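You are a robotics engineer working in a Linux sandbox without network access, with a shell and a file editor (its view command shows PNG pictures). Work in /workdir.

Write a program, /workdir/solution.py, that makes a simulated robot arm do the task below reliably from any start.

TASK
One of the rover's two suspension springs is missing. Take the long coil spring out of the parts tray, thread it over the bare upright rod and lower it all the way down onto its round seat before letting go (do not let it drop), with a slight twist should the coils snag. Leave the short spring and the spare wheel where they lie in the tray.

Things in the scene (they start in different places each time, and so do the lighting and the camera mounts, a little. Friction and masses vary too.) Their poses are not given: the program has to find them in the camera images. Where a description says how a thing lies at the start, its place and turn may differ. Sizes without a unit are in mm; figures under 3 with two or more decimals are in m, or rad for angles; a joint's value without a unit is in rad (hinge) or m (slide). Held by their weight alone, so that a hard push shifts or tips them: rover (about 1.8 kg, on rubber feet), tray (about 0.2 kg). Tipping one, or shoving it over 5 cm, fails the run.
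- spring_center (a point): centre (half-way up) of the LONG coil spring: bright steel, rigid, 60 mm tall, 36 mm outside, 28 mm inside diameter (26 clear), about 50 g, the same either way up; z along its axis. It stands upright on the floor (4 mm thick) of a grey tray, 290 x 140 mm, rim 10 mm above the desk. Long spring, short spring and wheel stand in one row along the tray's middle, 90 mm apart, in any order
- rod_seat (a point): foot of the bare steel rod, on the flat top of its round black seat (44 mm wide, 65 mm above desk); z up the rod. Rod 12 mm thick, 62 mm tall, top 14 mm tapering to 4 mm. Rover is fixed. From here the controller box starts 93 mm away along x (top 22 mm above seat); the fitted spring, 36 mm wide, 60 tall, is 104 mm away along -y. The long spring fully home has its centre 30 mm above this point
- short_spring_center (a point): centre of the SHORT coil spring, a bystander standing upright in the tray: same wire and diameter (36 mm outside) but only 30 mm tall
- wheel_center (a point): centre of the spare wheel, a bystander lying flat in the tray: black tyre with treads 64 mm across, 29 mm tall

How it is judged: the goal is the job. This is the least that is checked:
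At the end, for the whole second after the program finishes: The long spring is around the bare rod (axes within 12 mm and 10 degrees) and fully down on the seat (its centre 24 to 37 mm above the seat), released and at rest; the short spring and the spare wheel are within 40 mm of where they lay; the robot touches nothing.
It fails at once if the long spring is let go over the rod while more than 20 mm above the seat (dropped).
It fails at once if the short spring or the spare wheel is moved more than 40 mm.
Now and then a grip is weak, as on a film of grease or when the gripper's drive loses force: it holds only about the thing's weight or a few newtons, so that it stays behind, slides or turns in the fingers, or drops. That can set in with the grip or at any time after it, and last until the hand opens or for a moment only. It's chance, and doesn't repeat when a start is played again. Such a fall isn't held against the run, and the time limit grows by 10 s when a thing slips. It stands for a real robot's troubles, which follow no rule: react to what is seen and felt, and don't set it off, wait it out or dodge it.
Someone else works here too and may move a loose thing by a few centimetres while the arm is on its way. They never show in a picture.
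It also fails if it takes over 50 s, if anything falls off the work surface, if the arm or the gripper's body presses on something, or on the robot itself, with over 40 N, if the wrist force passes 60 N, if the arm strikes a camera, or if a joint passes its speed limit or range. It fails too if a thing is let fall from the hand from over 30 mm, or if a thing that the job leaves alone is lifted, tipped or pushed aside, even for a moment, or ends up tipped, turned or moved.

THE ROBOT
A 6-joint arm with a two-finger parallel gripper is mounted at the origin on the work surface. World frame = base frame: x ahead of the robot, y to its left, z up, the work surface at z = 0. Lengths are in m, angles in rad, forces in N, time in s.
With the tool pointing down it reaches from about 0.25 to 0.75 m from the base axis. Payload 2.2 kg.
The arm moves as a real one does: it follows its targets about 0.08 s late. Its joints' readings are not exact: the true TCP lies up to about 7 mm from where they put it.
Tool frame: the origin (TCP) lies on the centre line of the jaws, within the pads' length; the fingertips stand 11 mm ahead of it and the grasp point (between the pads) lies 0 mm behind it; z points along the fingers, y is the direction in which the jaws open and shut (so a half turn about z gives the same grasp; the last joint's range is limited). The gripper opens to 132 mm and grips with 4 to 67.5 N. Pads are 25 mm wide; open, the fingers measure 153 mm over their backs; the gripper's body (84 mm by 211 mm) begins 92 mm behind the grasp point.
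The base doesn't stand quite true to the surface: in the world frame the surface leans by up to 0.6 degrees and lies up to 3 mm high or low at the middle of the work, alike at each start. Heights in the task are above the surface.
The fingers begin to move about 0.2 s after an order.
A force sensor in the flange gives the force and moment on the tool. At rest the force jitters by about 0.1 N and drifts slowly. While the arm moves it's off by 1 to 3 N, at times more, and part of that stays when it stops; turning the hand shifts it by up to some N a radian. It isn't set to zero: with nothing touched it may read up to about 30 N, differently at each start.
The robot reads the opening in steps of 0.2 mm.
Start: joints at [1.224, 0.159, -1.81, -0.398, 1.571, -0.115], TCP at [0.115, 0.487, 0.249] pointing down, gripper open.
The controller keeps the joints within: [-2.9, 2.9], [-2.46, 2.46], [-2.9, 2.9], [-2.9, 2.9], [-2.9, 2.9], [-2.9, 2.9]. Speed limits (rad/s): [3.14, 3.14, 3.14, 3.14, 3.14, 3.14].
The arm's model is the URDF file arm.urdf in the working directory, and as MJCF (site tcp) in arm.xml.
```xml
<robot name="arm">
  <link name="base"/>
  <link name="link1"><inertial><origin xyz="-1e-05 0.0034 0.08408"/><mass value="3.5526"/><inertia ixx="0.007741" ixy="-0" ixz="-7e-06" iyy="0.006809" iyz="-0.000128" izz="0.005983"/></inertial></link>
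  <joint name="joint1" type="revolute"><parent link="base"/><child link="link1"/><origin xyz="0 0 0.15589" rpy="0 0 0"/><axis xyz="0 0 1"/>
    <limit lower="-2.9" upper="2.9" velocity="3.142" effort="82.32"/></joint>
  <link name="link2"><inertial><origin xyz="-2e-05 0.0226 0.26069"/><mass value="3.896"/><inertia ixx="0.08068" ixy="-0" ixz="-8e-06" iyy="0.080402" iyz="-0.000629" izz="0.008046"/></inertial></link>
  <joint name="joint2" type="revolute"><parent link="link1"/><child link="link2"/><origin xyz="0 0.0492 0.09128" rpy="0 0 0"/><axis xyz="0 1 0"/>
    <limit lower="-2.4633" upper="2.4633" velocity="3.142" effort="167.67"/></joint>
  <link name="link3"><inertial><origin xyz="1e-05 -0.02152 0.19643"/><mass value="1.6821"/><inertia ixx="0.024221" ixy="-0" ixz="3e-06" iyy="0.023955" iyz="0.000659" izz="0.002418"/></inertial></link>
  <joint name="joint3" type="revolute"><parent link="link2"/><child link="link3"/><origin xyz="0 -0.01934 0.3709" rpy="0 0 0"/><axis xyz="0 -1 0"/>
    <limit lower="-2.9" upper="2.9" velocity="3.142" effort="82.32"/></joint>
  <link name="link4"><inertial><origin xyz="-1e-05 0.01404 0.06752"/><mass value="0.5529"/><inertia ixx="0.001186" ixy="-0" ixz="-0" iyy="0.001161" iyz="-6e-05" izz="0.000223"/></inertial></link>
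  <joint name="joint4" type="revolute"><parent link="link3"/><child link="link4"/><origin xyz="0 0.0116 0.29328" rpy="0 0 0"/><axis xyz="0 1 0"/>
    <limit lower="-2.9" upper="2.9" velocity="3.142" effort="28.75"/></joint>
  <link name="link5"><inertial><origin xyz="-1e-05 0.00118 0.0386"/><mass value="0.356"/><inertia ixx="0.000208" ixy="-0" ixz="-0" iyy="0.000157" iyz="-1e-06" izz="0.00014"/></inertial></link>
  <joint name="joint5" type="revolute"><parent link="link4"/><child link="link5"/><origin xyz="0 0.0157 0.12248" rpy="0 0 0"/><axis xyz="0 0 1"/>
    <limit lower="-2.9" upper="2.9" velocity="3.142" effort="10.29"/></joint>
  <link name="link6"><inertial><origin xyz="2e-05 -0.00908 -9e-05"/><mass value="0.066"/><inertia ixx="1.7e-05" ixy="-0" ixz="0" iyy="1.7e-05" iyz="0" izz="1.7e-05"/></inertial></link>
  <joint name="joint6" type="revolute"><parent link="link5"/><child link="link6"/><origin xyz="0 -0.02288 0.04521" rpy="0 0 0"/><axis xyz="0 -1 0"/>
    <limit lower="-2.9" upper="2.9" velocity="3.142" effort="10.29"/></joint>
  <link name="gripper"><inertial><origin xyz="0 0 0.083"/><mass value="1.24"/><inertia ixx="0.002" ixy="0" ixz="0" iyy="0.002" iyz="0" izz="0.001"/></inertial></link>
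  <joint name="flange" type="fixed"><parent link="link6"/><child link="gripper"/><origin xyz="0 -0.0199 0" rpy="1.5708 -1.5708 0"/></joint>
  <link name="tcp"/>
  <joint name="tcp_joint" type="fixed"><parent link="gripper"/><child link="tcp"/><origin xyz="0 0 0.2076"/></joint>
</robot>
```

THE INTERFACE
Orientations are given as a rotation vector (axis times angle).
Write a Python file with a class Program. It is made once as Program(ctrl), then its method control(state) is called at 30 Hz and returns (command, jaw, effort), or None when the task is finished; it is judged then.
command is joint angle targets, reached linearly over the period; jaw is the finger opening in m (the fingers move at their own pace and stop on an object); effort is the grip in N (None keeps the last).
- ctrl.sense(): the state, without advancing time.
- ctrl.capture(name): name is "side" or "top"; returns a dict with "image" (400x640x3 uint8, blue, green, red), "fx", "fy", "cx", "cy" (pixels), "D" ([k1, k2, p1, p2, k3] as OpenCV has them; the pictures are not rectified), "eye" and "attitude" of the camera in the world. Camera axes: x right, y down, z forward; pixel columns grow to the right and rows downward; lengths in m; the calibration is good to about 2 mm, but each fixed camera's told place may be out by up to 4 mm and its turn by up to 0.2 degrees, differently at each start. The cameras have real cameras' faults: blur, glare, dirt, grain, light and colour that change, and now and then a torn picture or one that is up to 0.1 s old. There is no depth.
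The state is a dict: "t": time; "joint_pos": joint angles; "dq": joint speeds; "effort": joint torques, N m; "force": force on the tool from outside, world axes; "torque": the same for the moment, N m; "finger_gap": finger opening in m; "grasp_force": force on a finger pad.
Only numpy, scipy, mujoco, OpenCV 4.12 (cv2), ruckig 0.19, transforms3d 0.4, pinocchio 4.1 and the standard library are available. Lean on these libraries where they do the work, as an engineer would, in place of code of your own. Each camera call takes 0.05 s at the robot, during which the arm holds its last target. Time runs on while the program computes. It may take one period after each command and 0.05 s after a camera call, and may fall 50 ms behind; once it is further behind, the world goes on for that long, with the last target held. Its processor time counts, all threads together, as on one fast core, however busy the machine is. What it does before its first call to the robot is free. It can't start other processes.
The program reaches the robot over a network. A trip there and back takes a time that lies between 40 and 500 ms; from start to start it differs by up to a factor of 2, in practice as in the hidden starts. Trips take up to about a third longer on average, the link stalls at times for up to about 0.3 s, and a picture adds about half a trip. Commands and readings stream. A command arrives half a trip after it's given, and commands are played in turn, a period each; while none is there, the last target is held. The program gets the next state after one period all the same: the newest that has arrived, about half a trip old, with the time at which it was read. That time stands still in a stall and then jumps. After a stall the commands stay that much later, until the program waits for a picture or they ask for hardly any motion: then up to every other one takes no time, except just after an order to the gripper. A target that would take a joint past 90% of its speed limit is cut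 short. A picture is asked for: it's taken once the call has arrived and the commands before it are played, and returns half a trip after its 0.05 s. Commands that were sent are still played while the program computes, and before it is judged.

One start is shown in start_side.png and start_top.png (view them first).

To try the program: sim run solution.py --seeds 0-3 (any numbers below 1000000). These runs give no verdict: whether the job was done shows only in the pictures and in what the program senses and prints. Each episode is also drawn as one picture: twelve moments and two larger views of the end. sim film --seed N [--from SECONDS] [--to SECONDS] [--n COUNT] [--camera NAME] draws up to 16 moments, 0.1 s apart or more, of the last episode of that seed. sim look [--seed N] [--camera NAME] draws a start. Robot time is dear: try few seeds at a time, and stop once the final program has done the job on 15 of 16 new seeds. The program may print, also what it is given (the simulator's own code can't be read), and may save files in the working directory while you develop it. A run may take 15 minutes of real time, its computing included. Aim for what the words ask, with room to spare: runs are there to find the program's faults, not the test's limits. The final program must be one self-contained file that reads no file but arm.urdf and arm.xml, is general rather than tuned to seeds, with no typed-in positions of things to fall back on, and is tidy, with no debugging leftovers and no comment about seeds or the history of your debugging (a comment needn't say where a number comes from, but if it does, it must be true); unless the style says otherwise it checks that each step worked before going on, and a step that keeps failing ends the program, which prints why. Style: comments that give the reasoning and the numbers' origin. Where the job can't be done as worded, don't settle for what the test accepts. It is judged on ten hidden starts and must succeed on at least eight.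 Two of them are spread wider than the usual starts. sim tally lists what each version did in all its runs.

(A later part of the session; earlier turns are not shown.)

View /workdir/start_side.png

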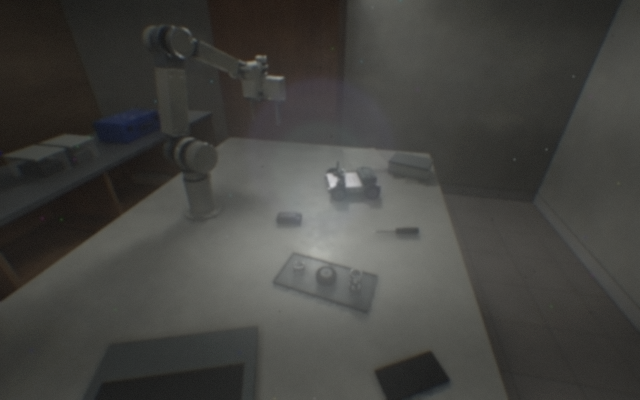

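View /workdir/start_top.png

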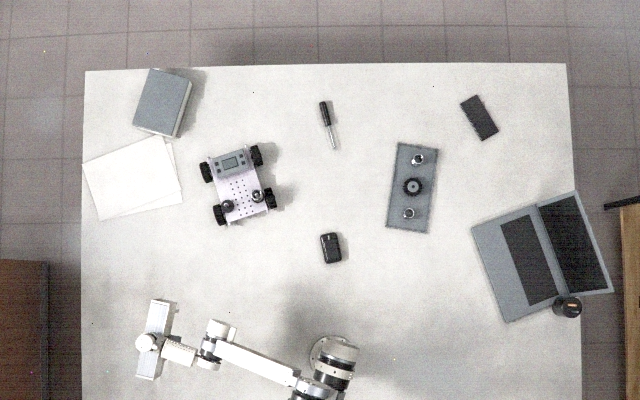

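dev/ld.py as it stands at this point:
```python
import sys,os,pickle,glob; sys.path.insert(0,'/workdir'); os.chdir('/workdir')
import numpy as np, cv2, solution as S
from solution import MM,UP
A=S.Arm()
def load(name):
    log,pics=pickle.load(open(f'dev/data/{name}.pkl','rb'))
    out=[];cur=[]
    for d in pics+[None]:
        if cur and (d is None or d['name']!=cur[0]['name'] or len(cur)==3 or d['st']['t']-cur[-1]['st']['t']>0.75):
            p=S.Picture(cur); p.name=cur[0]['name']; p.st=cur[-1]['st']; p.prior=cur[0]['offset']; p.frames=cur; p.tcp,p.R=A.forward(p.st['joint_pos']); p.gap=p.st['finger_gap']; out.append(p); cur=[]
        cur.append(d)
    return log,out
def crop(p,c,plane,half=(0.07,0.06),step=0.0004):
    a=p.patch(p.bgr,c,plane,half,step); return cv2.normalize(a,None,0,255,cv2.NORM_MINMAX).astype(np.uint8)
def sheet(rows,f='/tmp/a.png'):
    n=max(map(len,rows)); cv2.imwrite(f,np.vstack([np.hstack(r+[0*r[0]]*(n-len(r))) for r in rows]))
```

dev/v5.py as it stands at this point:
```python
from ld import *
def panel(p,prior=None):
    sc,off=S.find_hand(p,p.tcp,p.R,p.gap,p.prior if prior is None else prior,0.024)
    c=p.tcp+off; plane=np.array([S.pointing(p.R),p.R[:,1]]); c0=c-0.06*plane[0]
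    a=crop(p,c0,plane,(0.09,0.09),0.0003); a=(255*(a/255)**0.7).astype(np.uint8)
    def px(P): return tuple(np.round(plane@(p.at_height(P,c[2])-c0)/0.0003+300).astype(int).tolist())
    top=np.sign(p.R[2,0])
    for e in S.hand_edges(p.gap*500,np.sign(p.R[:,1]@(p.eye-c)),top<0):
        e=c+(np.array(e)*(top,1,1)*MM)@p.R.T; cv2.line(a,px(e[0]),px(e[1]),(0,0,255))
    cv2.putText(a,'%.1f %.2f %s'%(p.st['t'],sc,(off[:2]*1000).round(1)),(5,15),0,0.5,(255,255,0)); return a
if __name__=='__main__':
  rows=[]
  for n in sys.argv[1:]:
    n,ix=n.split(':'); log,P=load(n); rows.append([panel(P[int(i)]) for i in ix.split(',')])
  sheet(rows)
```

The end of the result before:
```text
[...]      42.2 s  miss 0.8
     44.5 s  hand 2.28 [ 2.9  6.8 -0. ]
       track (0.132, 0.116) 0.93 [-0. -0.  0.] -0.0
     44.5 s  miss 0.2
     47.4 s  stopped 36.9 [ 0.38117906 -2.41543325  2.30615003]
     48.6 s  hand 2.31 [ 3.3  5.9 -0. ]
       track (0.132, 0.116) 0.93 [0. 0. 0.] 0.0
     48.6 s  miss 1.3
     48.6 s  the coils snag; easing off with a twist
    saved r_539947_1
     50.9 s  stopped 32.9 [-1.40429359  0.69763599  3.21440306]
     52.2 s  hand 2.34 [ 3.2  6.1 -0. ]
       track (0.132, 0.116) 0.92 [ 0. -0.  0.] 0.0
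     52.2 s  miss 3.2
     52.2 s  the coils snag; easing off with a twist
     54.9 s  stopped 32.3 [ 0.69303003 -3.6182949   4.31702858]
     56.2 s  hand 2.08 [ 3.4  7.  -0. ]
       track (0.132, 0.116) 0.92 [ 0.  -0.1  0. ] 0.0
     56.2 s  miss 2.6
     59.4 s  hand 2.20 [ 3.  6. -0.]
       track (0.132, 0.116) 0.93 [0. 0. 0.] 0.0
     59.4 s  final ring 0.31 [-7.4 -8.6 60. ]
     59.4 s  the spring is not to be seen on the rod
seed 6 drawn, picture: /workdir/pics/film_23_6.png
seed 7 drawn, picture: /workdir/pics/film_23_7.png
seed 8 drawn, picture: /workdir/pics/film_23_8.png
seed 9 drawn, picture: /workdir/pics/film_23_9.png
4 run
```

```bash
cd /workdir; sim film --seed 9 --from 33 --to 60 --n 16 --camera side; cat > dev/v6.py <<'E'
from ld import *
from v5 import panel
log,P=load(sys.argv[1]); t0,t1=map(float,sys.argv[2:4])
row=[cv2.resize(panel(p),None,fx=.75,fy=.75) for p in P if p.name=='top' and t0<p.st['t']<t1 and abs(p.R[2,0])>.3]
sheet([row[i:i+4] for i in range(0,len(row),4)])
for st,q,j in log[::5]:
    if t0<st['t']<t1: print(round(st['t'],2),round(st['finger_gap']*1000,1),round(st['grasp_force'],1),st['force'].round(1),(A.forward(st['joint_pos'])[0]*1000).round(1))
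E
python dev/v6.py r_539947_1 29 49
```

View /tmp/a.png

View /workdir/pics/film_23_9.png

```text
picture: /workdir/pics/part_0_9.png
29.16 62.0 0.0 [-7.9 -5.5 -8.6] [ 491.3 -110.    82.1]
30.42 62.0 0.0 [-8.4 -5.4 -8.2] [ 492.3 -111.1   82.9]
30.58 62.0 0.0 [-8.6 -5.3 -8.2] [ 492.2 -111.1   82.9]
30.75 62.0 0.0 [-8.4 -5.3 -8.2] [ 492.5 -111.6   83.1]
30.91 62.0 0.0 [-8.5 -5.  -8. ] [ 492.8 -111.4   83.1]
31.08 62.0 0.0 [-9.  -5.4 -6.9] [ 497.2 -111.    82.5]
31.25 62.0 0.0 [-8.8 -4.9 -8.1] [ 507.2 -111.9   74.3]
31.43 62.0 0.0 [-9.7 -5.4 -7.6] [ 517.2 -113.2   64.8]
31.58 62.0 0.0 [-8.4 -5.3 -8.7] [ 526.9 -114.8   56.6]
31.74 62.0 0.0 [-9.5 -5.  -8.6] [ 536.6 -116.5   48.7]
31.92 62.0 0.0 [-8.7 -5.3 -8.1] [ 547.3 -118.4   40. ]
32.08 62.0 0.0 [-8.2 -5.5 -9. ] [ 555.8 -119.9   33.3]
32.26 62.0 0.0 [-9.  -4.9 -8.5] [ 557.4 -120.2   31.8]
32.42 62.0 0.0 [-8.6 -5.2 -8.3] [ 557.4 -120.1   31.8]
32.59 62.0 0.0 [-8.6 -5.2 -8.4] [ 557.4 -120.1   31.8]
32.76 62.0 0.0 [-8.8 -5.  -8.5] [ 557.4 -120.1   31.8]
32.92 62.0 0.0 [-8.5 -5.2 -8.8] [ 557.  -120.    30.7]
33.08 62.0 0.0 [-8.1 -5.6 -8.2] [ 557.1 -120.1   29.2]
33.25 62.0 0.0 [-8.3 -5.7 -8.7] [ 557.1 -120.1   27.8]
33.42 62.0 0.0 [-8.6 -5.5 -8.5] [ 557.2 -120.1   27.5]
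33.59 62.0 0.0 [-8.1 -5.4 -8.6] [ 557.3 -120.1   26.7]
33.76 62.0 0.0 [-8.4 -5.2 -7.7] [ 557.3 -120.1   25.8]
33.92 62.0 0.0 [-8.3 -5.3 -7.9] [ 557.3 -120.1   25. ]
34.09 62.0 0.0 [-8.8 -5.7 -8.2] [ 557.3 -120.1   24. ]
34.26 62.0 0.0 [-7.9 -5.3 -8.2] [ 557.3 -120.2   23. ]
34.42 62.0 0.0 [-8.4 -5.4 -8.3] [ 557.3 -120.1   22. ]
34.59 62.0 0.0 [-8.2 -5.2 -8.6] [ 557.3 -120.1   21. ]
34.76 62.0 0.0 [-8.4 -5.5 -8.3] [ 557.3 -120.1   20. ]
34.92 62.0 0.0 [-8.1 -5.4 -8.1] [ 557.3 -120.1   19. ]
35.08 62.0 0.0 [-7.6 -5.4 -8.3] [ 557.3 -120.2   18.1]
35.26 62.0 0.0 [-8.3 -5.1 -8.4] [ 557.3 -120.1   17. ]
35.42 62.0 1.4 [-10.2  -4.8  -5.8] [ 557.5 -120.2   16.5]
35.57 62.0 3.4 [-13.6  -3.7  -1.6] [ 557.6 -120.2   16.3]
35.76 62.0 4.2 [-15.3  -3.2   0.1] [ 557.6 -120.2   16.3]
35.92 62.0 4.2 [-15.3  -3.2   0.3] [ 557.6 -120.2   16.3]
36.09 62.0 1.2 [-11.   -4.5  -6.1] [ 557.7 -120.3   16.5]
36.25 62.0 0.0 [-8.4 -5.3 -8.3] [ 557.7 -120.3   17.7]
36.42 61.6 0.0 [-8.5 -5.2 -8.3] [ 557.5 -120.2   18.9]
36.45 57.5 0.0 [-8.9 -5.6 -8.3] [ 557.5 -120.2   19. ]
36.73 35.0 12.0 [-8.8 -5.  -9.1] [ 557.4 -120.2   19.4]
36.92 35.0 12.0 [-8.3 -5.3 -9.1] [ 557.3 -120.2   19.5]
37.09 35.0 12.0 [-8.5 -4.9 -9. ] [ 557.3 -120.2   19.7]
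37.23 35.0 12.0 [ -8.7  -5.2 -10.3] [ 557.1 -120.1   23.5]
37.42 35.0 12.0 [-8.6 -5.3 -9.9] [ 557.1 -120.1   44.8]
37.58 35.0 12.0 [ -8.8  -4.9 -10.5] [ 557.2 -120.1   68.6]
37.75 35.0 12.0 [-8.2 -4.5 -9.6] [ 557.2 -120.1   93.4]
37.92 35.0 12.0 [-8.5 -4.8 -9.8] [ 557.2 -120.1  118. ]
38.09 35.0 12.0 [ -9.2  -5.5 -10. ] [ 557.1 -120.1  143.8]
38.26 35.0 12.0 [-8.5 -4.5 -8.9] [ 557.1 -120.1  168.5]
38.39 35.0 12.0 [-8.  -4.8 -8.5] [ 557.2 -120.1  187.1]
38.59 35.0 12.0 [-7.9 -5.3 -9.2] [ 556.9 -120.   201.1]
38.75 35.0 12.0 [-8.1 -5.5 -9.4] [ 556.7 -119.9  200.9]
38.92 35.0 12.0 [-8.8 -6.7 -9. ] [ 556.7 -116.5  196.4]
39.08 35.0 12.0 [-8.7 -6.2 -7.9] [ 561.9 -100.4  190.1]
39.24 35.0 12.0 [-8.2 -6.2 -8.8] [568.  -71.3 179.2]
39.42 35.0 12.0 [-7.4 -5.5 -9.3] [572.5 -22.3 163.9]
39.57 35.0 12.0 [-6.3 -5.3 -9.9] [570.9  19.5 153.6]
39.74 35.0 12.0 [-6.7 -4.1 -9.9] [562.3  70.2 144.1]
39.92 35.0 12.0 [-5.7 -5.6 -7.8] [546.4 121.1 138.4]
40.08 35.0 12.0 [-6.2 -3.4 -7.9] [527.6 162.7 137.3]
40.25 35.0 12.0 [-5.7 -4.3 -7.6] [503.6 203.5 139.8]
40.41 35.0 12.0 [-4.5 -3.8 -7.2] [477.5 239.2 145.8]
40.58 34.4 11.9 [-0.7 -6.6 -9.8] [447.3 274.7 157.7]
40.75 34.0 12.0 [-5.9 -2.6 -8.6] [413.6 305.8 169.7]
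40.92 34.0 12.0 [-5.8 -1.2 -9.7] [384.9 330.  183.7]
41.08 34.0 12.0 [-6.8 -1.7 -8.7] [365.6 344.4 193.8]
41.25 34.0 12.0 [-6.9 -2.1 -9.2] [357.3 350.9 199.1]
42.42 34.0 12.0 [-6.4 -2.  -9.5] [357.2 352.2 201.3]
42.59 34.0 12.0 [-6.5 -2.1 -9.3] [357.2 352.2 201.4]
42.76 34.0 12.0 [-6.4 -2.3 -9.6] [357.2 352.3 201.4]
42.9 34.0 12.0 [-6.4 -2.2 -9.6] [357.5 352.6 201.8]
43.08 34.0 12.0 [-6.3 -1.9 -8.6] [359.  355.  201.4]
43.23 34.0 12.0 [-6.4 -1.9 -9. ] [358.2 353.7 192.6]
43.42 34.0 12.0 [-6.5 -1.7 -8.2] [357.7 353.  183.7]
43.56 34.0 12.0 [-6.5 -2.  -9.3] [357.5 352.7 180.9]
44.84 34.0 12.0 [-6.1 -1.8 -8.9] [358.  351.8 180.6]
45.0 34.0 12.0 [-6.2 -1.7 -8.6] [358.  351.9 180.6]
45.18 34.0 12.0 [-6.1 -2.1 -8.8] [358.1 352.  180.7]
45.35 34.0 12.0 [-6.1 -1.9 -8.5] [358.1 352.  180.7]
45.52 34.0 12.0 [-6.5 -1.8 -8.1] [358.4 352.6 181. ]
45.68 34.0 12.0 [-6.8 -2.1 -8.2] [358.5 352.1 176. ]
45.85 34.0 12.0 [-6.6 -1.5 -8.4] [358.5 351.8 170.4]
46.01 34.0 12.0 [-6.2 -2.2 -8.2] [358.6 351.9 165.6]
46.17 34.0 12.0 [-6.7 -2.  -8.1] [358.5 351.8 160.9]
46.34 34.0 12.0 [-6.6 -1.6 -8.3] [358.5 351.8 155.8]
46.49 34.0 12.0 [-6.8 -1.4 -8.1] [358.6 351.9 151.5]
46.68 34.0 12.0 [-7.  -2.1 -8.6] [358.5 351.9 145.8]
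46.84 34.0 12.0 [-7.3 -2.2 -8.6] [358.6 351.9 141.2]
47.01 34.0 12.0 [-4.9 -7.1 -3.3] [359.1 351.6 137. ]
47.17 34.0 12.0 [-4.2 -7.5 -1.5] [359.4 351.5 133.7]
47.35 34.0 12.0 [-3.8 -3.8 -3.9] [359.  351.1 133.5]
47.5 34.0 12.0 [-5.9 -3.  -9. ] [357.  349.4 135.2]
47.68 34.0 12.0 [-7.  -2.2 -8.7] [358.1 351.1 139.2]
```

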